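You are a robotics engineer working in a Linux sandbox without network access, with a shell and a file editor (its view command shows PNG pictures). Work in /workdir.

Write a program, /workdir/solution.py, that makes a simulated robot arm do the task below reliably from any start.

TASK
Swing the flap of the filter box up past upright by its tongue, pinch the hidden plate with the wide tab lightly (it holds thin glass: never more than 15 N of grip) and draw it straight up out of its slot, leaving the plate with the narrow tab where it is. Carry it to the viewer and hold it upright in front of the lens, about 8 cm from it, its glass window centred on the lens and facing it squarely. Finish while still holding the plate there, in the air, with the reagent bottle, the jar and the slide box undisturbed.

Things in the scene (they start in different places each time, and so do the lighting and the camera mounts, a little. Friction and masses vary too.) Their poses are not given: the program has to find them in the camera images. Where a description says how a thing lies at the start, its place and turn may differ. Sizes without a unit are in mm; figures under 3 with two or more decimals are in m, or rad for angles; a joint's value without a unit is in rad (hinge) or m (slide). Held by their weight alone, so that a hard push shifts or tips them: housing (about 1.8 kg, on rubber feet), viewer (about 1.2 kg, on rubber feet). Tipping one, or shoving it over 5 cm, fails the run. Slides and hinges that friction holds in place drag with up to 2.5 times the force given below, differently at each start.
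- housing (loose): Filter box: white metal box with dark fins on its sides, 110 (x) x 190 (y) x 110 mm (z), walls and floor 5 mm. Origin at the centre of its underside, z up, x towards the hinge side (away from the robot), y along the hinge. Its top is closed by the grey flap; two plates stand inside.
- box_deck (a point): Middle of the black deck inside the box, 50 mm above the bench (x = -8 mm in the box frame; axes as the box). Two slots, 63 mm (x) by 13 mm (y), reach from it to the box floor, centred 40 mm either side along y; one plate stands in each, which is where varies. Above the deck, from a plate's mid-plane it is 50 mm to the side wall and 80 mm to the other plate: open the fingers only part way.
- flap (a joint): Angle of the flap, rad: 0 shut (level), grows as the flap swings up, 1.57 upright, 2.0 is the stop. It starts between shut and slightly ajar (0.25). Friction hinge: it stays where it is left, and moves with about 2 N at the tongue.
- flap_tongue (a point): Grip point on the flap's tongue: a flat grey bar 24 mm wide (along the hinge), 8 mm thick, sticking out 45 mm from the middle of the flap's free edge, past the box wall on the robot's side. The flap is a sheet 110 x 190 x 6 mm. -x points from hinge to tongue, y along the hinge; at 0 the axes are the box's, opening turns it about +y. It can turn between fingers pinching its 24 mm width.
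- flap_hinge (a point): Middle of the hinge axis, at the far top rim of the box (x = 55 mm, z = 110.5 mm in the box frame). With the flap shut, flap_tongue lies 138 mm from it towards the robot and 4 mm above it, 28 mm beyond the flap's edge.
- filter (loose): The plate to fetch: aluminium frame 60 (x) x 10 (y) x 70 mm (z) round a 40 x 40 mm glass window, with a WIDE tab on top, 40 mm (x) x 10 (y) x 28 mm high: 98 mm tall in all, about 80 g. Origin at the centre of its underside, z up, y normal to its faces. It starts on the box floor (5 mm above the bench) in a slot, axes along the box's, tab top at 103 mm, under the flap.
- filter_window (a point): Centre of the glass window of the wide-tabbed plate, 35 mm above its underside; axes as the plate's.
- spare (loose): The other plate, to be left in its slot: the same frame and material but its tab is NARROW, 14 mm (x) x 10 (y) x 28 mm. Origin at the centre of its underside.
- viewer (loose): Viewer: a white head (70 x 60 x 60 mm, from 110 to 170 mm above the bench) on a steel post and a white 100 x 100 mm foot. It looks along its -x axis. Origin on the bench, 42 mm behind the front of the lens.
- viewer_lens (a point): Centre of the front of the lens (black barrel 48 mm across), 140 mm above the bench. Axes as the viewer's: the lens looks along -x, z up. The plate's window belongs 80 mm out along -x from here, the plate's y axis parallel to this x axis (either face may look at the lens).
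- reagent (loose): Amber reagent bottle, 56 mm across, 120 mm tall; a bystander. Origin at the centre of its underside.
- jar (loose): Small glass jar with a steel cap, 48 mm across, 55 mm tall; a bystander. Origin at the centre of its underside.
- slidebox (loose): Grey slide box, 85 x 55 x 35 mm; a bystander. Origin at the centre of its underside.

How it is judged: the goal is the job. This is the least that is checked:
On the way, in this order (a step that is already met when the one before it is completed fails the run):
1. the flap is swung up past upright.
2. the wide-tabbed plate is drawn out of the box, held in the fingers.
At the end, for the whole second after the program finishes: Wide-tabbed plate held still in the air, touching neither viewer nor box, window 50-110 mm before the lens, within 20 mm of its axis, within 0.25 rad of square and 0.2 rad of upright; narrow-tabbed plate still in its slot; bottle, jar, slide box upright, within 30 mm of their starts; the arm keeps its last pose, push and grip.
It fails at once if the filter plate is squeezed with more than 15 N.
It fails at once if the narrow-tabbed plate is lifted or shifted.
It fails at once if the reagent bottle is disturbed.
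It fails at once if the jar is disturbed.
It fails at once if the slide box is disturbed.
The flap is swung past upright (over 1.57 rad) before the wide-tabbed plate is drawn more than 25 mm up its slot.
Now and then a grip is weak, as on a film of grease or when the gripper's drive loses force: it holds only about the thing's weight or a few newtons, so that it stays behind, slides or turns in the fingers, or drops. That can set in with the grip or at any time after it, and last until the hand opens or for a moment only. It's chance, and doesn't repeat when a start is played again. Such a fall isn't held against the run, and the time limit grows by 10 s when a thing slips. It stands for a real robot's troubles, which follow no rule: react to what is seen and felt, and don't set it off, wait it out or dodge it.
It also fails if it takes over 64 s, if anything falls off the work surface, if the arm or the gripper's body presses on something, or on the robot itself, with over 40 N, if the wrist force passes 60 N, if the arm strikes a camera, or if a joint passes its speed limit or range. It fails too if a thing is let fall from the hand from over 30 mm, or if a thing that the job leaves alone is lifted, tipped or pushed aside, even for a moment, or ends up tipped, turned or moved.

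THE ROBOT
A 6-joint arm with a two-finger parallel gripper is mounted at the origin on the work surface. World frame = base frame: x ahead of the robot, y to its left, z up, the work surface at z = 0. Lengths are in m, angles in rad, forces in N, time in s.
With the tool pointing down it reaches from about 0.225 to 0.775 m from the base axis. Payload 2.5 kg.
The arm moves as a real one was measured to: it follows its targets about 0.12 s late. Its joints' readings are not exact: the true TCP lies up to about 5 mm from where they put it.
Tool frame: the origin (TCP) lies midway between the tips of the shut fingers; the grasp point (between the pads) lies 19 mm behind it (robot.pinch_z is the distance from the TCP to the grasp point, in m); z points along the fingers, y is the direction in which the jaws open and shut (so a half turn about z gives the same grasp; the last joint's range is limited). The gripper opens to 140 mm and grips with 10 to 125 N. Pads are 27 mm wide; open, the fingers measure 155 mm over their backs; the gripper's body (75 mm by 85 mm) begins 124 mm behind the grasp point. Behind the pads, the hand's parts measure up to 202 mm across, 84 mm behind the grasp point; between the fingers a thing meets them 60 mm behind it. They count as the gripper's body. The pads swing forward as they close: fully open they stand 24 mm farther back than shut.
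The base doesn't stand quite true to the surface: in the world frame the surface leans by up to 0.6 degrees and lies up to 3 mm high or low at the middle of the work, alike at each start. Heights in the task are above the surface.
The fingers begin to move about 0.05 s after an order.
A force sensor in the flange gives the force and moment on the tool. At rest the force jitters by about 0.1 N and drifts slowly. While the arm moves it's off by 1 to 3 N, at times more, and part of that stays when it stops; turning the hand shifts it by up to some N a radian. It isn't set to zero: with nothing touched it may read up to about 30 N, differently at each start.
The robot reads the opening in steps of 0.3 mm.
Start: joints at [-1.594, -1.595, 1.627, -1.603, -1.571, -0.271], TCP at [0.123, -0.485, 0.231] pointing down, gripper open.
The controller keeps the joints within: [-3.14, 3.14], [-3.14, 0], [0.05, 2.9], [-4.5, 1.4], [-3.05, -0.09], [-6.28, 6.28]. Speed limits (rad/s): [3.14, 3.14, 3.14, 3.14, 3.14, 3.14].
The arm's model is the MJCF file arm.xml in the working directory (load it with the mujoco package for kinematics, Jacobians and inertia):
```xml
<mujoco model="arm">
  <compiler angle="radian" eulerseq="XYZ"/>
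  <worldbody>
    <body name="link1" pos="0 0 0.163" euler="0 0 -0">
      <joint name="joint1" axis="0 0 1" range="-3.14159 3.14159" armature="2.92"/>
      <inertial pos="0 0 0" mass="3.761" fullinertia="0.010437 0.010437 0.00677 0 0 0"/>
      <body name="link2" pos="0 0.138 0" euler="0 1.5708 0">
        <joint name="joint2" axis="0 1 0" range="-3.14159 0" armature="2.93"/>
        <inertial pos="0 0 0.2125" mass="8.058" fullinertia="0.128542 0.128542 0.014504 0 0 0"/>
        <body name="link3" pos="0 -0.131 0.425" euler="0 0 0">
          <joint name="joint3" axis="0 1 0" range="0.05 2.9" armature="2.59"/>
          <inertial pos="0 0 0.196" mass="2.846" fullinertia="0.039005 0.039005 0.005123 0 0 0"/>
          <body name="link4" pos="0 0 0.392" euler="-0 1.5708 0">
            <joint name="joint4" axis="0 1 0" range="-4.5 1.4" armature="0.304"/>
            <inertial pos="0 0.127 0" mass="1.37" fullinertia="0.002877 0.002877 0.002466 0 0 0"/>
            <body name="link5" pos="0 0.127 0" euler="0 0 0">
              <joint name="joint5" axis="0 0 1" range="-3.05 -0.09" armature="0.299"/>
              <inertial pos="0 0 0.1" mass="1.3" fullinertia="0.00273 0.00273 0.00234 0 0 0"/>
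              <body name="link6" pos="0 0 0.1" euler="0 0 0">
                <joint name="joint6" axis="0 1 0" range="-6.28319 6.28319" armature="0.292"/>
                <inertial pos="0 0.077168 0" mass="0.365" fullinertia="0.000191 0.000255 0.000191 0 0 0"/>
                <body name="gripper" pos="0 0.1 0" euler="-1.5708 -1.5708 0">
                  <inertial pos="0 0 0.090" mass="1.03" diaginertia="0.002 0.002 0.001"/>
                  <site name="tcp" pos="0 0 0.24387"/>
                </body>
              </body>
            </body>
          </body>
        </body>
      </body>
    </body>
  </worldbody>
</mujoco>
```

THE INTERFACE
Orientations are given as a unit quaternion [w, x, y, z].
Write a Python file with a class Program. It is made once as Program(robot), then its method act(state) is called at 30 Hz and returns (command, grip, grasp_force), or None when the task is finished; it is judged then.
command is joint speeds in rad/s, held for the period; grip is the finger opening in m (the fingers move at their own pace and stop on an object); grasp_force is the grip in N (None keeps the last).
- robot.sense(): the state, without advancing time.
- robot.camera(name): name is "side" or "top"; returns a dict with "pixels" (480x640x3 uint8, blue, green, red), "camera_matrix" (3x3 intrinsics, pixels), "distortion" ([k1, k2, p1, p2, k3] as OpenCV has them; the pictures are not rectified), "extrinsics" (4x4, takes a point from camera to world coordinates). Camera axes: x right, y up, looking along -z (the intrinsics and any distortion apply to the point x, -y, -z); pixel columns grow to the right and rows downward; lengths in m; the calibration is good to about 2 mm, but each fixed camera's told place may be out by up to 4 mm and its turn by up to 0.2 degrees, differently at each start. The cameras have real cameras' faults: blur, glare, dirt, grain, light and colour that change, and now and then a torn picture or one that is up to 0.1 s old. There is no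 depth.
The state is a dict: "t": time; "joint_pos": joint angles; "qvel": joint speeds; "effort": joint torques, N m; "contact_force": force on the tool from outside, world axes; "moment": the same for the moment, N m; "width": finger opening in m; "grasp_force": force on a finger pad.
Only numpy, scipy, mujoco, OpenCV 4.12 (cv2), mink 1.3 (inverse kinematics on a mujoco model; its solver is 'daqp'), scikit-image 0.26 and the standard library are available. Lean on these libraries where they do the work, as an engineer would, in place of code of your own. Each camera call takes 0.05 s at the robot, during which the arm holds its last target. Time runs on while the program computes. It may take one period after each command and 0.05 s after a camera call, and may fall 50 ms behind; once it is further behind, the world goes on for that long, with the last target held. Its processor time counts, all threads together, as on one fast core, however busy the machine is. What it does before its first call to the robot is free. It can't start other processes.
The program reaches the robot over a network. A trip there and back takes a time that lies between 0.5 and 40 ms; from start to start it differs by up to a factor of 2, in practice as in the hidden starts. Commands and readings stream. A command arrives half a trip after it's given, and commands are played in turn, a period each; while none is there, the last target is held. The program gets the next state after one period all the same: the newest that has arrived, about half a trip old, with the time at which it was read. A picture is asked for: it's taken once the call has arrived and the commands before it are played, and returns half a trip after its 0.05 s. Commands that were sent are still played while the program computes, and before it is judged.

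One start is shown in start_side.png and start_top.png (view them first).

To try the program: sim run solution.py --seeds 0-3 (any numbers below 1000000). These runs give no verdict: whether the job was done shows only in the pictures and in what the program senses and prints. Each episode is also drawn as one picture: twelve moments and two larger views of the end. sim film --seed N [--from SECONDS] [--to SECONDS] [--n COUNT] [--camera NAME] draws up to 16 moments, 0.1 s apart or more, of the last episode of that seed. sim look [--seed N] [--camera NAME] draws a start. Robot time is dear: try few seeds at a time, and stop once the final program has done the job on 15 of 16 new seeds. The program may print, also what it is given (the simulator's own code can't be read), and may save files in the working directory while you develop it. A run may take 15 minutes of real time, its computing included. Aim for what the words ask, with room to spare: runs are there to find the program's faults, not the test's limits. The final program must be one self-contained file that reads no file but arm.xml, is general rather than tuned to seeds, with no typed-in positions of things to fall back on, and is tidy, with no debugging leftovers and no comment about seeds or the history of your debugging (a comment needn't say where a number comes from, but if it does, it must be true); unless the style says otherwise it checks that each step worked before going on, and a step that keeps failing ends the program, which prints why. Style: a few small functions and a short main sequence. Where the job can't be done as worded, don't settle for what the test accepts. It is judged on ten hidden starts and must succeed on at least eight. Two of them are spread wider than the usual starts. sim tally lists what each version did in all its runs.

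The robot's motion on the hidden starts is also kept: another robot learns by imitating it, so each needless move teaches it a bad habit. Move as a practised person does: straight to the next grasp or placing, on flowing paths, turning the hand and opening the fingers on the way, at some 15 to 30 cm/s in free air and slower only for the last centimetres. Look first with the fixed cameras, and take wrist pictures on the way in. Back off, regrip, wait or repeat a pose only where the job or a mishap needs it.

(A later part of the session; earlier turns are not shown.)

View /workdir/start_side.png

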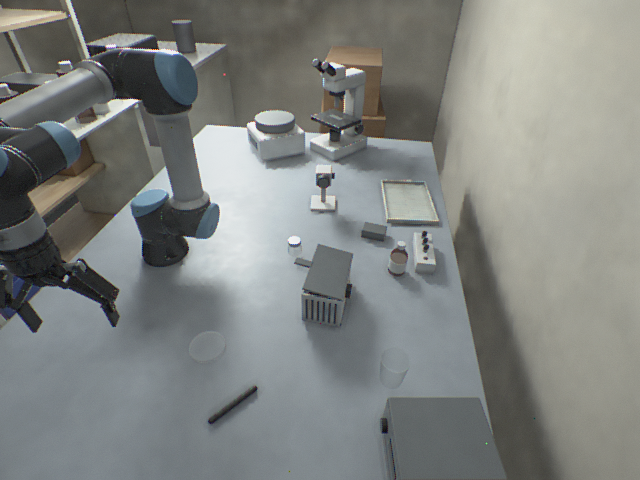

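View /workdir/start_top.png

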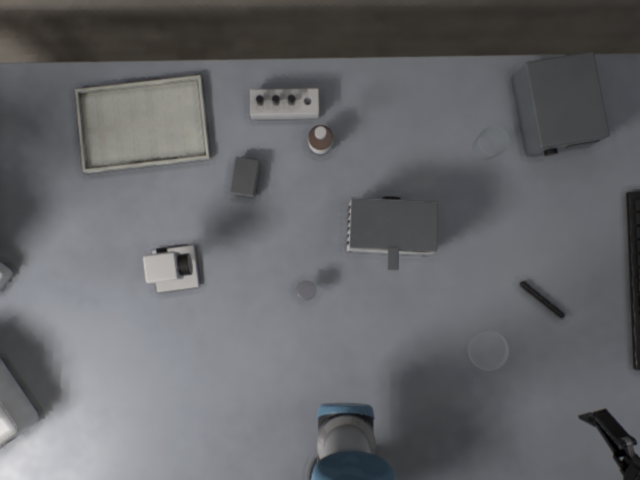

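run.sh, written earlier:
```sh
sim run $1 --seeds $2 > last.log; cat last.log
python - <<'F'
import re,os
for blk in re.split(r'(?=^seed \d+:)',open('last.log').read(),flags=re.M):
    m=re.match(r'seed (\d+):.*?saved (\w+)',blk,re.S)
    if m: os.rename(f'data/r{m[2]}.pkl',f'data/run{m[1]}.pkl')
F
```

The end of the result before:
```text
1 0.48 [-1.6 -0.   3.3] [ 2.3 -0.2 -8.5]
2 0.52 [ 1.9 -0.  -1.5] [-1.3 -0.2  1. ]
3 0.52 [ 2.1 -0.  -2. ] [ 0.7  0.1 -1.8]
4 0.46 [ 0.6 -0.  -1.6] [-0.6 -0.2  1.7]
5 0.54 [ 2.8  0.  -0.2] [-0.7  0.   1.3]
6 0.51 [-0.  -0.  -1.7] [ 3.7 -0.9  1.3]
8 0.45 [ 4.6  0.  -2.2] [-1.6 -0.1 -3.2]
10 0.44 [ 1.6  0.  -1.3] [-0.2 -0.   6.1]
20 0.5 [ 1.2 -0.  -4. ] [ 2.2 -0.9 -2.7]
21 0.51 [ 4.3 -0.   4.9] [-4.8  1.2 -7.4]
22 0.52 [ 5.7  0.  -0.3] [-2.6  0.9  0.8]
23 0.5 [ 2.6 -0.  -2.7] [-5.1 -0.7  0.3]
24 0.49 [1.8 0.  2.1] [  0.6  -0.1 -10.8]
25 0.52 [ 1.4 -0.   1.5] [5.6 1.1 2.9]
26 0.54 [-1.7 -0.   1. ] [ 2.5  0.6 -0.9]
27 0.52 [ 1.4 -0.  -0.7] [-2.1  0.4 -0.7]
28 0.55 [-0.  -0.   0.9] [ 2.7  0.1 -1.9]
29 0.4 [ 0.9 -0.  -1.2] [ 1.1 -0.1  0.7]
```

```bash
cd /workdir; cat > inj.py <<'E'

_Q = Program
if 'lean' in MODE: EASY_REACH = 0.58
if 'doubt' in MODE:
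    _e = wide_tab_evidence; _n = []
    def wide_tab_evidence(*a):
        _n.append(1); return _e(*a) if len(_n) > 1 else 0.0
if 'off' in MODE:
    _f = fetch
    def fetch(robot, arm, box, seen, side, goal):
        return (yield from _f(robot, arm, box @ frame((0.003, 0, 0.016)), seen, side, goal @ frame(turn=(0, 0.25, 0))))
class Program(_Q):
    ns = nc = 0; mask = None
    def act(self, st):
        if self.mask: st = dict(st, width=self.mask)
        c = super().act(st); self.mask = None
        if c is None: return c
        l = self.log[-1]
        if l['ph'] == 'swing':
            self.ns += 1
            if MODE.get('tongue', 1e9) <= self.ns < MODE.get('tongue', 0) + 11: self.mask = 0.0237; return c[0], 0.032, c[2]
        if l['ph'] == 'move' and c[1] == 0 and 'plate' in MODE:
            self.nc += 1
            if self.nc < 14: self.mask = 0.01; return c[0], 0.016, c[2]
            if self.nc < 16: self.mask = 0.01
        return c
E
t(){ (cat solution.py wrap.py; echo "MODE=$2"; cat inj.py) > exp.py; bash run.sh exp.py $1 | grep -v -e saved -e printed; }
t 30 "dict(tongue=14,plate=1)"; t 31 "dict(lean=1,doubt=1,off=1)"; t 32 "dict(tongue=36)"
```

```text
seed 30: ran (20.11 s, 0.72 s of it while the program computed)
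  peaks (forces smoothed over 0.04 s; joint_speed as a share of its limit): {'wrist_N': 5.52, 'joint_speed': 0.33}
    The flap stands at only 0.20 rad: taking the tongue again.
    DBG [ 0.52233814 -0.26645536  0.06844541  1.84628388] 0.8906758869472442
    DBG plate offset -0.0003511220879048871
    DBG in slot 0.48311669842031996
    The plate is not held: gripping it again.
    DBG plate offset -0.0002727709257910327
    DBG 0.506433054534963 [ 3.30293377e-01 -1.82524203e-14  1.70332452e+00] 0.040677577464198374
seed 30 drawn, picture: /workdir/pics/film_38_30.png
1 run
seed 31: ran (17.1 s, 0.4 s of it while the program computed)
  peaks (forces smoothed over 0.04 s; joint_speed as a share of its limit): {'wrist_N': 4.87, 'joint_speed': 0.48}
    DBG [ 0.52156452 -0.26702598 -0.03119641  1.86427263] 0.0
    DBG [ 0.52156452 -0.26702598 -0.03119641  1.86427263] -0.4908084751523921
    DBG plate offset 0.001629970403704828
    DBG 0.4249792164850987 [ 2.18260474e+01 -4.60393410e-14 -1.11146835e+01] 0.26753845164741924
    The plate is off by 24 mm and 0.27 rad: moving the hand to make up for it.
    DBG 0.529665470656938 [-1.21651950e+00 -1.09632467e-13 -5.97326418e-01] 0.00434161036195067
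seed 31 drawn, picture: /workdir/pics/film_39_31.png
1 run
seed 32: ran (16.62 s, 0.48 s of it while the program computed)
  peaks (forces smoothed over 0.04 s; joint_speed as a share of its limit): {'wrist_N': 5.89, 'joint_speed': 0.28}
    The flap stands at only 1.10 rad: taking the tongue again.
    DBG [ 0.52976257 -0.06122724 -0.1361777   1.76453978] 0.4397648725106701
    DBG plate offset 0.00891617097319164
    DBG 0.4797310570053595 [4.03236019e+00 8.61514577e-15 2.57306871e+00] 0.00437742879010218
seed 32 drawn, picture: /workdir/pics/film_40_32.png
1 run
```

View /workdir/pics/film_39_31.png

```bash
cd /workdir; sed -i '/DBG/d' solution.py; cat solution.py
```

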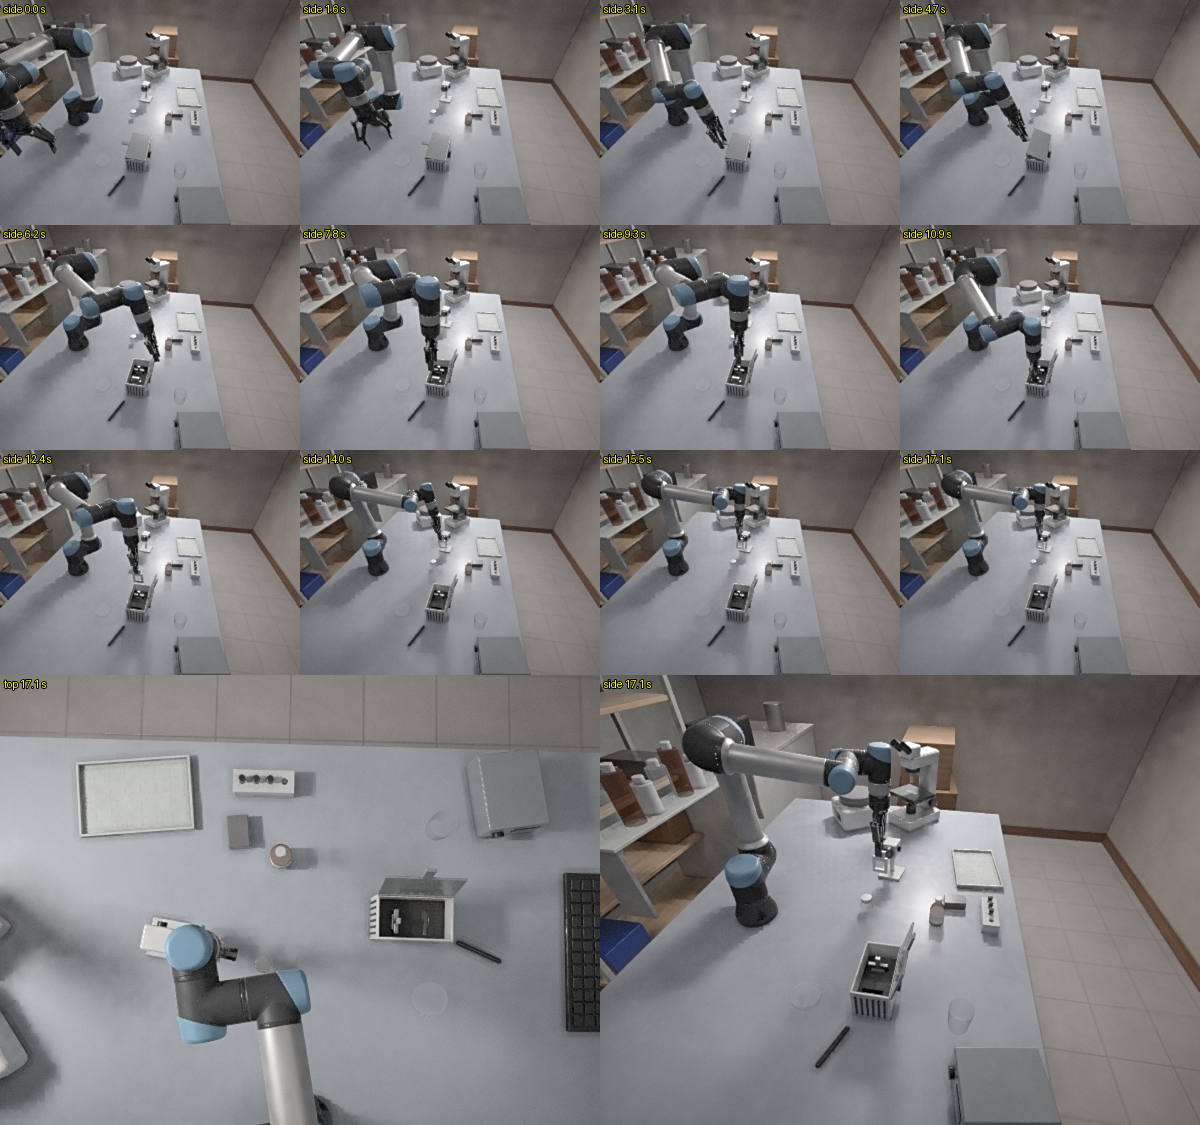

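```text
"""Open the filter box, draw the wide-tabbed plate and hold it before the viewer's lens.

Things are found by fitting edge models of them to the fixed cameras' pictures. Motions are
generators that yield one command per control period. Hand poses are those of the grasp point.
"""
import itertools

import cv2
import mink
import mujoco
import numpy as np
from scipy import optimize

cv2.setNumThreads(1)

DT = 1 / 30
MM = 1e-3
UP = np.array([0.0, 0.0, 1.0])
TRIES = 4

HINGE = np.array([55, 0, 110.5]) * MM  # box frame
TONGUE_PIVOT = np.array([-147, 0, 4]) * MM  # flap frame: where the tongue turns between the pads
PIVOT_OFFSET = 6 * MM  # from there to the pads' middle, towards the hinge side
TONGUE_WIDTH = 24 * MM
FLAP_GOAL, FLAP_ENOUGH = 1.85, 1.68
TAB_GRIP = np.array([0, 0, 84]) * MM  # plate frame
WINDOW = np.array([0, 0, 35]) * MM  # plate frame
PLATE_THICKNESS = 10 * MM
WINDOW_GOAL = np.array([-42 - 80, 0, 140]) * MM  # viewer frame
CARRY_HEIGHT = 245 * MM  # keeps the plate's underside 40 mm above the bottle
GRIP_FORCE = 10.0  # the gripper's least: spares the glass, and lets the tongue turn between the pads
TONGUE_OPENING, PLATE_OPENING = 52 * MM, 32 * MM
EASY_REACH = 0.75  # with the hand pointing down, at the height of the open flap's tongue
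LEVER = 0.3  # wrist moment per unit of side force at the pads
BUMP = 20.0  # sudden force that no step of the job needs
STIFFNESS = 5 / MM  # of the arm against side force at the pads


class Failure(Exception):
    """A step that cannot be completed."""


# ---------------------------------------------------------------- geometry

def frame(place=(0, 0, 0), turn=(0, 0, 0)):
    """4x4 pose from a position and a rotation vector."""
    pose = np.eye(4)
    pose[:3, :3] = cv2.Rodrigues(np.array(turn, float))[0]
    pose[:3, 3] = place
    return pose


def apply(pose, points):
    return points @ pose[:3, :3].T + pose[:3, 3]


def standing(x, y, yaw):
    return frame((x, y, 0), (0, 0, yaw))


def slot(side):
    """Pose, in the box frame, of a plate standing in the slot on the given side (+1 or -1)."""
    return frame(np.array([-8, 40 * side, 5]) * MM)


def ease(u):
    u = np.clip(u, 0, 1)
    return u * u * (3 - 2 * u)


def rounded(corners, radius):
    """Points along a polyline with rounded corners, and the distance along it to each."""
    points = [corners[0]]
    u = np.linspace(0, 1, 20)[:, None]
    for before, corner, after in zip(corners, corners[1:], corners[2:]):
        ends = []
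        for other, is_end in ((before, before is corners[0]), (after, after is corners[-1])):
            share = min(radius / (np.linalg.norm(other - corner) + 1e-9), 0.9 if is_end else 0.5)
            ends.append(corner + (other - corner) * share)
        points += list((1 - u) ** 2 * ends[0] + 2 * u * (1 - u) * corner + u ** 2 * ends[1])
    points = np.array([*points, corners[-1]])
    return points, np.r_[0, np.cumsum(np.linalg.norm(np.diff(points, axis=0), axis=1))]


DOWN = frame(turn=(np.pi, 0, 0))  # hand pointing down, jaws along y


# ---------------------------------------------------------------- models of the things (mm)

def loop(*corners):
    return list(zip(corners, corners[1:] + corners[:1]))


def block_edges(low, high):
    pairs = itertools.combinations(itertools.product(*zip(low, high)), 2)
    return [(a, b) for a, b in pairs if np.count_nonzero(np.subtract(a, b)) == 1]


class Shape:
    """A rigid part: short pieces of its edges, and the solid blocks that hide what is behind."""

    def __init__(self, blocks=(), lines=(), solids=(), step=7):
        self.solids = np.array([*blocks, *solids], float) * MM
        pieces = []
        for a, b in itertools.chain(lines, *(block_edges(*block) for block in blocks)):
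            knots = np.linspace(a, b, round(np.linalg.norm(np.subtract(a, b)) / step) + 1) * MM
            pieces += zip(knots[:-1], knots[1:])
        self.pieces = np.array(pieces).reshape(-1, 2, 3)

    def hides(self, points, eye):
        """Which of the points the part hides from the eye (all in the part's frame)."""
        ray = (eye - points)[:, None, None] + 1e-12
        hits = (self.solids + [[0.2 * MM], [-0.2 * MM]] - points[:, None, None]) / ray
        enter, leave = hits.min(axis=2).max(axis=2), hits.max(axis=2).min(axis=2)
        return ((enter < leave) & (leave > 0)).any(axis=1)


def plate_shape(tab):
    """A plate whose tab reaches the given distance to either side."""
    tops = [(-30, -tab, 70), (-tab, tab, 98), (tab, 30, 70)]
    lines = [line for a, b, z in tops for line in loop((a, -5, z), (b, -5, z), (b, 5, z), (a, 5, z))]
    for y in (-5, 5):
        lines += loop((-20, y, 15), (20, y, 15), (20, y, 55), (-20, y, 55)) + [((-30, y, 0), (30, y, 0))]
        for s in (-1, 1):
            lines += [((30 * s, y, 0), (30 * s, y, 70)), ((tab * s, y, 70), (tab * s, y, 98))]
    return Shape(lines=lines, solids=[((-30, -5, 0), (30, 5, 70)), ((-tab, -5, 70), (tab, 5, 98))], step=4)


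# The fins, the barrel's length and the places of the viewer's head and foot are measured in pictures.
FINS = [((x + dx, y, 15), (x + dx, y, 95)) for x in range(-40, 41, 16) for dx in (-3.5, 3.5) for y in (-97, 97)]
WALLS = [((-55, -95, 0), (-50, 95, 110)), ((50, -95, 0), (55, 95, 110)), ((-55, -95, 0), (55, -90, 110)),
         ((-55, 90, 0), (55, 95, 110)), ((-55, -95, 0), (55, 95, 50))]
LENS_RIM = loop(*[(-42, 24 * np.cos(a), 140 + 24 * np.sin(a)) for a in np.arange(20) * np.pi / 10])
HOUSING = Shape(lines=block_edges((-55, -95, 0), (55, 95, 110)) + FINS, solids=WALLS)
HOUSING_SCREEN = Shape(solids=WALLS)
FLAP = Shape([((-110, -95, 1), (0, 95, 7)), ((-155, -12, 0), (-110, 12, 8))])
FLAP_SCREEN = Shape(solids=FLAP.solids / MM)
VIEWER = Shape([((-16, -30, 110), (54, 30, 170)), ((-26, -50, 0), (74, 50, 10))],
               LENS_RIM + [((-42, y, 140), (-16, y, 140)) for y in (-24, 24)],
               [((-41, -20, 120), (-16, 20, 160))])
FILTER, SPARE = plate_shape(20), plate_shape(7)
HAND_SCREEN = Shape(solids=[((-14, -14, -50), (14, 14, 19)), ((-38, -62, -220), (38, 62, -50))])


def flap_frame(box, angle):
    return box @ frame(HINGE, (0, angle, 0))


def box_model(x, y, yaw, angle):
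    box = standing(x, y, yaw)
    return [(HOUSING, box), (FLAP, flap_frame(box, angle))]


def viewer_model(x, y, yaw):
    return [(VIEWER, standing(x, y, yaw))]


# ---------------------------------------------------------------- vision

class View:
    """One camera's undistorted picture as a field of edges: strength times (cos, sin) of twice the direction."""

    def __init__(self, shots):
        lens, pose = shots[0]["camera_matrix"], shots[0]["extrinsics"]
        self.eye = pose[:3, 3]
        self.matrix = lens @ np.diag([1, -1, -1]) @ pose[:3, :3].T
        grey = np.mean([cv2.cvtColor(s["pixels"], cv2.COLOR_BGR2GRAY) for s in shots], 0, np.float32)
        self.grey = cv2.GaussianBlur(cv2.undistort(grey, lens, shots[0]["distortion"]), (0, 0), 0.7)
        gx, gy = (cv2.Sobel(self.grey, cv2.CV_32F, *d, scale=1 / 8) for d in ((1, 0), (0, 1)))
        size = np.hypot(gx, gy) + 1e-6
        contrast = 0.5 * size + cv2.GaussianBlur(size + 0.01 * (self.grey + 10), (0, 0), 2)
        self.sharp = np.dstack([gy * gy - gx * gx, -2 * gx * gy]) / (size * contrast)[..., None]
        self.soft = cv2.GaussianBlur(self.sharp, (0, 0), 1.8)

    def project(self, points):
        p = (points - self.eye) @ self.matrix.T
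        return p[..., :2] / p[..., 2:]

    def visible(self, parts):
        """For each (shape, pose), the edge pieces that no part hides from this camera."""
        kept = []
        for shape, pose in parts:
            middles = apply(pose, shape.pieces.mean(axis=1))
            hidden = np.zeros(len(middles), bool)
            for other, other_pose in parts:
                back = np.linalg.inv(other_pose)
                hidden |= other.hides(apply(back, middles), apply(back, self.eye))
            kept.append(shape.pieces[~hidden])
        return kept

    def outline(self, parts, kept):
        """World middles of the kept pieces, and the edge that each should leave in the picture."""
        pieces = np.concatenate([apply(pose, k) for (_, pose), k in zip(parts, kept)])
        ends = self.project(pieces)
        dx, dy = (ends[:, 1] - ends[:, 0]).T
        length = np.hypot(dx, dy) + 1e-9
        edges = np.stack([dx * dx - dy * dy, 2 * dx * dy], -1) / (length * length.sum())[:, None]
        return pieces.mean(axis=1), edges


def agreement(field, pixels, edges):
    """How well the expected edges agree with an edge field, for each row of pixel positions."""
    if not len(edges):
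        return np.zeros(len(pixels))
    found = cv2.remap(field, pixels.astype(np.float32), None, cv2.INTER_LINEAR)
    return found.reshape(len(pixels), -1) @ edges.ravel()


def score(views, parts):
    """Rough agreement of posed parts with the pictures."""
    outlines = [view.outline(parts, view.visible(parts)) for view in views]
    return np.mean([agreement(view.soft, view.project(points)[None], edges)[0]
                    for view, (points, edges) in zip(views, outlines)])


def refine(views, model, guess, steps, sharp=True, play=1.0):
    """Fit a model's parameters; returns (score, parameters). A step moves the model by about a pixel.

    Each picture may also shift by about `play` pixels, which takes up its camera's mounting error.
    """
    kept = [view.visible(model(*guess)) for view in views]
    n, scale = len(guess), 50

    def cost(v):
        parts, shifts = model(*(guess + v[:n] * steps)), v[n:].reshape(-1, 2)
        total = 0
        for view, k, shift in zip(views, kept, shifts):
            points, edges = view.outline(parts, k)
            pixels = view.project(points)[None] + play * shift
            total += agreement(view.sharp if sharp else view.soft, pixels, edges)[0]
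        return scale * (0.003 * np.sum(shifts ** 2) - total / len(views))

    best = optimize.minimize(cost, np.zeros(n + 2 * len(views)), method="SLSQP",
                             options={"eps": 0.1, "ftol": 0.02, "maxiter": 12})
    return -best.fun / scale, guess + best.x[:n] * steps


def best_of(fits):
    return max(fits, key=lambda fit: fit[0])


def scan(views, parts, offsets):
    """(score, offset) for the two best of many world offsets of posed parts; the first view shortlists."""
    scores = np.zeros(len(offsets))
    for view, keep in zip(views, (60, 2)[-len(views):]):
        points, edges = view.outline(parts, view.visible(parts))
        thin = 3 if len(offsets) > 1000 else 1
        moved, still = (np.float32(view.matrix @ p.T) for p in (offsets, points[::thin] - view.eye))
        u, v, depth = moved[:, :, None] + still[:, None]
        scores = scores + thin * agreement(view.soft, cv2.merge([u / depth, v / depth]), edges[::thin])
        order = np.argsort(-scores)[:keep]
        offsets, scores = offsets[order], scores[order]
    return list(zip(scores, offsets))


def search_bench(views, model, yaws, rest, steps):
    """Rough (x, y, yaw, *rest) of a model on the bench in front of the robot."""
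    grid = np.mgrid[0.2:0.8:0.01, -0.55:0.65:0.01, 0:1].reshape(3, -1).T
    centre = grid.mean(axis=0)
    found = [(fit, np.r_[(centre + offset)[:2], yaw, rest]) for yaw in yaws
             for fit, offset in scan(views, model(*centre[:2], yaw, *rest), grid - centre)]
    found.sort(key=lambda f: -f[0])
    return best_of(refine(views, model, guess, steps, sharp=False) for _, guess in found[:3])[1]


POSE_STEPS = np.array([0.0025, 0.0025, 0.03])
BOX_STEPS = np.array([*POSE_STEPS, 0.05])


def find_box(views):
    """(score, (x, y, yaw, flap angle)) of the nearly shut box."""
    rough = search_bench(views, box_model, np.arange(-1, 1.01, 0.1), [0.12], BOX_STEPS)
    return best_of(refine(views, box_model, np.r_[rough[:3], angle], BOX_STEPS) for angle in (0.06, 0.2))


def find_viewer(views):
    """(score, (x, y, yaw)) of the viewer, which looks roughly towards the robot's right."""
    rough = search_bench(views, viewer_model, np.pi / 2 + np.arange(-1.2, 1.21, 0.15), [], POSE_STEPS)
    return refine(views, viewer_model, rough, POSE_STEPS)


def find_flap(views, place, felt):
    """(x, y, yaw, flap angle) of a box that is near `place`, with its flap near the angle felt."""
    box = standing(*place)
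    angle = max(np.clip(felt + np.arange(-0.2, 0.21, 0.05), 0, 2),
                key=lambda a: score(views, [(HOUSING_SCREEN, box), (FLAP, flap_frame(box, a))]))
    return refine(views, box_model, np.r_[place, angle], BOX_STEPS)[1]


def in_slot(view, shape, side, seen, hand):
    """How well a plate of this shape, standing in this slot of the open box, agrees with a picture."""
    box = standing(*seen[:3])
    parts = [(shape, box @ slot(side)), (HOUSING_SCREEN, box), (FLAP_SCREEN, flap_frame(box, seen[3])),
             (HAND_SCREEN, hand)]
    points, edges = view.outline(parts, view.visible(parts))
    shifts = np.mgrid[-2:2.1:0.5, -2:2.1:0.5].reshape(2, -1).T[:, None]
    return agreement(view.sharp, view.project(points) + shifts, edges).max()


def wide_tab_evidence(views, seen, hand):
    """Positive if the wide tab stands in the box's +y slot, negative if in the other."""
    return sum(side * (in_slot(view, FILTER, side, seen, hand) - in_slot(view, SPARE, side, seen, hand))
               for view in views for side in (1, -1))


def apparent_shift(view, viewer):
    """How far from its fitted place, across the lens axis, the viewer appears to this one camera."""
    def model(y, z):
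        return [(VIEWER, viewer @ frame((0, y, z)))]

    _, place = refine([view], model, np.zeros(2), np.array([0.003, 0.004]), play=0.1)
    return viewer[:3, 1:3] @ place


def find_held_plate(view, hand):
    """(score, pose) of the plate between the pads, where it may have slid and turned in its own plane."""
    def model(x, z, tilt):
        return [(FILTER, hand @ DOWN @ frame((x, 0, z), (0, tilt, 0)) @ frame(-TAB_GRIP)), (HAND_SCREEN, hand)]

    axes, steps = (hand @ DOWN)[:3, [0, 2]], np.array([0.003, 0.004, 0.08])
    slides = np.mgrid[-18:19:3, -33:10:3].reshape(2, -1).T * MM @ axes.T
    _, guess = best_of((fit, np.r_[offset @ axes, tilt]) for tilt in np.arange(-1, 1.01, 0.1)
                       for fit, offset in scan([view], model(0, 0, tilt), slides))
    unmoved, slipped = (refine([view], model, g, steps, play=0.1) for g in (np.zeros(3), guess))
    fit, place = slipped if slipped[0] > unmoved[0] + 0.04 else unmoved
    return fit, model(*place)[0][1]


# ---------------------------------------------------------------- motion

class Arm:
    """Streams hand poses and finger orders to the robot."""

    def __init__(self, robot, state):
        self.state = state
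        self.config = mink.Configuration(mujoco.MjModel.from_xml_path("arm.xml"), np.array(state["joint_pos"]))
        self.task = mink.FrameTask("tcp", "site", position_cost=1.0, orientation_cost=0.3)
        self.limits = [mink.ConfigurationLimit(self.config.model)]
        self.to_tcp = frame((0, 0, robot.pinch_z))
        self.pose = self.config.get_transform_frame_to_world("tcp", "site").as_matrix() @ np.linalg.inv(self.to_tcp)
        self.grip = state["width"]
        self.usual_force = np.array(state["contact_force"])

    def step(self, pose):
        self.pose = pose
        self.task.set_target(mink.SE3.from_matrix(pose @ self.to_tcp))
        speeds = mink.solve_ik(self.config, [self.task], DT, "daqp", damping=1e-5, limits=self.limits)
        speeds /= max(1, np.abs(speeds).max() / 2.0)
        self.config.integrate_inplace(speeds, DT)
        if np.linalg.norm(self.task.compute_error(self.config)[:3]) > 15 * MM:
            raise Failure("the way leads out of the arm's reach")
        self.state = yield speeds, self.grip, GRIP_FORCE
        jolt = self.state["contact_force"] - self.usual_force
        self.usual_force += 0.05 * jolt
        if np.linalg.norm(jolt) > BUMP:
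            back = np.clip((self.state["joint_pos"] - self.config.q) / (2 * DT), -2, 2)
            for _ in range(2):
                yield back, self.grip, GRIP_FORCE
            raise Failure("the hand has run into something")

    def wait(self, seconds):
        for _ in range(round(seconds / DT)):
            yield from self.step(self.pose)

    def move(self, goal, via=(), radius=0.05, grip=None, slow_start=0.0, abort=lambda: False):
        """Flow past the via points to the goal pose; brakes and returns False once abort() holds."""
        start, start_grip = self.pose, self.grip
        points, along = rounded([start[:3, 3], *via, goal[:3, 3]], radius)
        turn = cv2.Rodrigues(goal[:3, :3] @ start[:3, :3].T)[0].ravel()
        length = max(along[-1], 0.15 * np.linalg.norm(turn), 1e-4)
        done, speed, end, completed = 0.0, 0.0, length, True
        while done < end:
            if completed and abort():
                end, completed = min(end, done + speed ** 2 / 4), False
            braking = 0.35 if completed else 2.0
            speed = min(speed + 0.7 * DT, 0.12 if done < slow_start else 0.28, np.sqrt(2 * braking * (end - done)))
            done = min(end, done + speed * DT)
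            blend = ease(done / length / 0.85)
            pose = frame(turn=turn * blend) @ start
            pose[:3, 3] = [np.interp(done / length * along[-1], along, c) for c in points.T]
            if grip is not None:
                self.grip = start_grip + (grip - start_grip) * blend
            yield from self.step(pose)
        return completed

    def side_force(self, rest):
        """Force along the jaws since the state `rest`, from the moment, which is the steadier reading."""
        return -(self.state["moment"] - rest["moment"]) @ self.pose[:3, 0] / LEVER

    def holds(self, thickness):
        return abs(self.state["width"] - thickness) < 4 * MM

    def pinch(self, thickness):
        """Close on a thing, centring the hand on it by the pad that touches first.

        Returns the state felt just before the touch, or None if nothing is firmly held.
        """
        yield from self.close_until(lambda: False, 4)
        rest = self.state
        yield from self.close_until(lambda: abs(self.side_force(rest)) > 0.6 or self.grip < thickness - 4 * MM)
        gap = self.state["width"] - thickness
        if gap > 1 * MM and abs(self.side_force(rest)) > 0.6:
            start, shift = self.pose, np.sign(self.side_force(rest)) * gap / 2
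            for u in np.linspace(0, 2, 6)[1:]:
                self.grip = thickness + gap * (1 - ease(u - 1))
                yield from self.step(start @ frame((0, shift * ease(u), 0)))
        firm = yield from self.close_until(lambda: self.state["grasp_force"] > 0.8 * GRIP_FORCE, 15)
        if not (firm and self.holds(thickness)):
            return None
        self.grip = 0.0
        yield from self.wait(2 * DT)
        self.pose = self.pose @ frame((0, self.side_force(rest) / STIFFNESS, 0))
        return rest

    def close_until(self, condition, periods=40):
        for _ in range(periods):
            if condition():
                return True
            self.grip = max(0.0, self.grip - 1.3 * MM)
            yield from self.step(self.pose)
        return False

    def release(self, opening):
        self.grip = opening
        yield from self.wait(0.2)


# ---------------------------------------------------------------- the job

def look(robot, shots=2):
    return [View([robot.camera(name) for _ in range(shots)]) for name in ("top", "side")]


def survey(robot):
    """(x, y, yaw, flap angle) of the box, the viewer's pose, and the side camera's error at the viewer."""
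    for _ in range(TRIES):
        views = look(robot)
        (box_score, box), (viewer_score, viewer) = find_box(views), find_viewer(views)
        if min(box_score, viewer_score) > 0.33:
            return box, standing(*viewer), apparent_shift(views[1], standing(*viewer))
    raise Failure("the box and the viewer are not both recognised in the pictures")


def tongue_grasp(box, angle, outward=0.0):
    """Hand pose on the tongue. For a far box the fingers point outwards, so that the swing ends within reach."""
    farthest = np.linalg.norm(apply(flap_frame(box, FLAP_GOAL), TONGUE_PIVOT)[:2])
    lean = np.clip((farthest - EASY_REACH) / 0.3, 0, 0.4)
    pivot = apply(flap_frame(np.eye(4), angle), TONGUE_PIVOT - [outward, 0, 0])
    return box @ frame(pivot, (0, -lean, 0)) @ frame((PIVOT_OFFSET, 0, 0)) @ DOWN


def swing(arm, box, angle, rest):
    """Lead the tongue round the hinge, yielding to side and radial force. Returns the flap's angle as felt."""
    sideways = outward = 0.0
    angles = angle + (FLAP_GOAL - angle) * ease(np.arange(0, 1, DT / (0.6 + 0.9 * (FLAP_GOAL - angle))))
    for i, now in enumerate([*angles, *[FLAP_GOAL] * 4]):
        radial = (arm.state["contact_force"] - rest["contact_force"]) @ -flap_frame(box, now)[:3, 0]
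        outward += 1.5 * MM * DT * (radial - np.clip(radial, -1.5, 1.5))
        sideways -= 1.2 * MM * DT * arm.side_force(rest)
        yield from arm.step(tongue_grasp(box @ frame((0, sideways, 0)), now, outward))
        if not arm.holds(TONGUE_WIDTH):
            # The hand is some periods behind its order, and the tongue has left by the pads' edge.
            return max(angle, angles[max(0, i - 6)] - 0.15)
    return FLAP_GOAL - 0.05


def open_flap(robot, arm, seen):
    """Swing the flap open. Returns the box's pose as the hand feels it, and the last look with its fit."""
    box, angle = standing(*seen[:3]), seen[3]
    for _ in range(TRIES):
        grasp = tongue_grasp(box, angle)
        rise = min(0.1, np.linalg.norm(grasp[:3, 3] - arm.pose[:3, 3]) / 2)
        yield from arm.move(grasp, [grasp[:3, 3] + rise * UP], radius=0.08, grip=TONGUE_OPENING)
        rest = yield from arm.pinch(TONGUE_WIDTH)
        if rest is not None:
            box = arm.pose @ np.linalg.inv(grasp) @ box
            angle = yield from swing(arm, box, angle, rest)
        yield from arm.release(TONGUE_OPENING)
        views = look(robot)
        now = find_flap(views, seen[:3], angle)
        if np.linalg.norm(now[:2] - seen[:2]) > 8 * MM:
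            box = standing(*now[:3])
        seen, angle = now, now[3]
        if angle > FLAP_ENOUGH:
            return box, views, seen
        print(f"The flap stands at only {angle:.2f} rad: taking the tongue again.")
    raise Failure("the flap does not open")


def choose_slot(robot, arm, box, views, seen):
    """The side of the box (+1 or -1) on which the wide tab is seen; the hand stands aside only if in doubt."""
    evidence = 0
    for _ in range(TRIES):
        evidence += wide_tab_evidence(views, seen, arm.pose)
        if abs(evidence) > 0.2:
            return np.sign(evidence)
        yield from arm.move(box @ frame((0, -0.12, 0.3)) @ DOWN, [apply(box, np.array([0.03, 0, 0.28]))])
        yield from arm.wait(0.2)
        views = look(robot, shots=4)
    raise Failure("the wide tab cannot be told from the narrow one")


def carry_route(box, start, goal):
    """Corners of the way from a slot to the goal: straight up, past the end of the open flap, and over."""
    first, last = (np.r_[pose[:2, 3], CARRY_HEIGHT] for pose in (start, goal))
    a, b = (apply(np.linalg.inv(box), p) for p in (first, last))
    gate = np.array([-0.008, 0.14, CARRY_HEIGHT])
    if b[1] > gate[1] + 0.02 and np.interp(gate[1], [a[1], b[1]], [a[0], b[0]]) > 0.01:
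        return [first, apply(box, gate), last]
    return [first, last]


def fetch(robot, arm, box, seen, side, goal):
    """Draw the plate from its slot and carry it to the goal; grips anew if it stays behind in the slot."""
    grasp = box @ slot(side) @ frame(TAB_GRIP) @ DOWN
    above = grasp[:3, 3] + 0.125 * UP
    via = [apply(box, np.array([0.04, 0, 0.26])), above]
    for _ in range(TRIES):
        yield from arm.move(grasp, via, grip=PLATE_OPENING)
        if (yield from arm.pinch(PLATE_THICKNESS)) is not None:
            route = carry_route(box, arm.pose, goal)
            if (yield from arm.move(goal, route, slow_start=0.04, abort=lambda: not arm.holds(PLATE_THICKNESS))):
                return
        yield from arm.release(PLATE_OPENING)
        if arm.pose[2, 3] > grasp[2, 3] + 0.04:
            yield from arm.wait(0.2)
            if in_slot(look(robot)[1], FILTER, side, seen, arm.pose) < 0.25:
                raise Failure("the plate has dropped from the fingers and is not in its slot")
        print("The plate is not held: gripping it again.")
        via = [above] if arm.pose[2, 3] > above[2] else []
    raise Failure("the plate does not stay in the fingers")


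def present(robot, arm, target, camera_error):
    """Check by sight that the plate is at the target pose, and make up for any slip in the fingers."""
    for _ in range(TRIES + 2):
        yield from arm.wait(0.2)
        fit, plate = find_held_plate(look(robot)[1], arm.pose)
        plate = frame(-camera_error) @ plate
        yield from arm.wait(DT)
        if not arm.holds(PLATE_THICKNESS):
            raise Failure("the plate has dropped from the fingers")
        miss = np.linalg.norm(apply(plate, WINDOW) - apply(target, WINDOW))
        tilt = np.arccos(min(1, plate[2, 2]))
        if fit < 0.25:
            continue
        if miss < 10 * MM and tilt < 0.1:
            return
        print(f"The plate is off by {miss / MM:.0f} mm and {tilt:.2f} rad: moving the hand to make up for it.")
        yield from arm.move(target @ np.linalg.inv(plate) @ arm.pose)
    raise Failure("the plate is not seen to stay before the lens")


def job(robot, arm):
    seen, viewer, camera_error = survey(robot)
    target = viewer @ frame(WINDOW_GOAL, (0, 0, -np.pi / 2)) @ frame(-WINDOW)
    box, views, seen = yield from open_flap(robot, arm, seen)
    side = yield from choose_slot(robot, arm, box, views, seen)
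    yield from fetch(robot, arm, box, seen, side, target @ frame(TAB_GRIP) @ DOWN)
    yield from present(robot, arm, target, camera_error)


class Program:
    def __init__(self, robot):
        self.robot, self.steps = robot, None

    def act(self, state):
        try:
            if self.steps is None:
                self.arm = Arm(self.robot, state)
                self.steps = job(self.robot, self.arm)
                return next(self.steps)
            return self.steps.send(state)
        except StopIteration:
            return None
        except Failure as failure:
            print(f"Giving up: {failure}")
            return None
```

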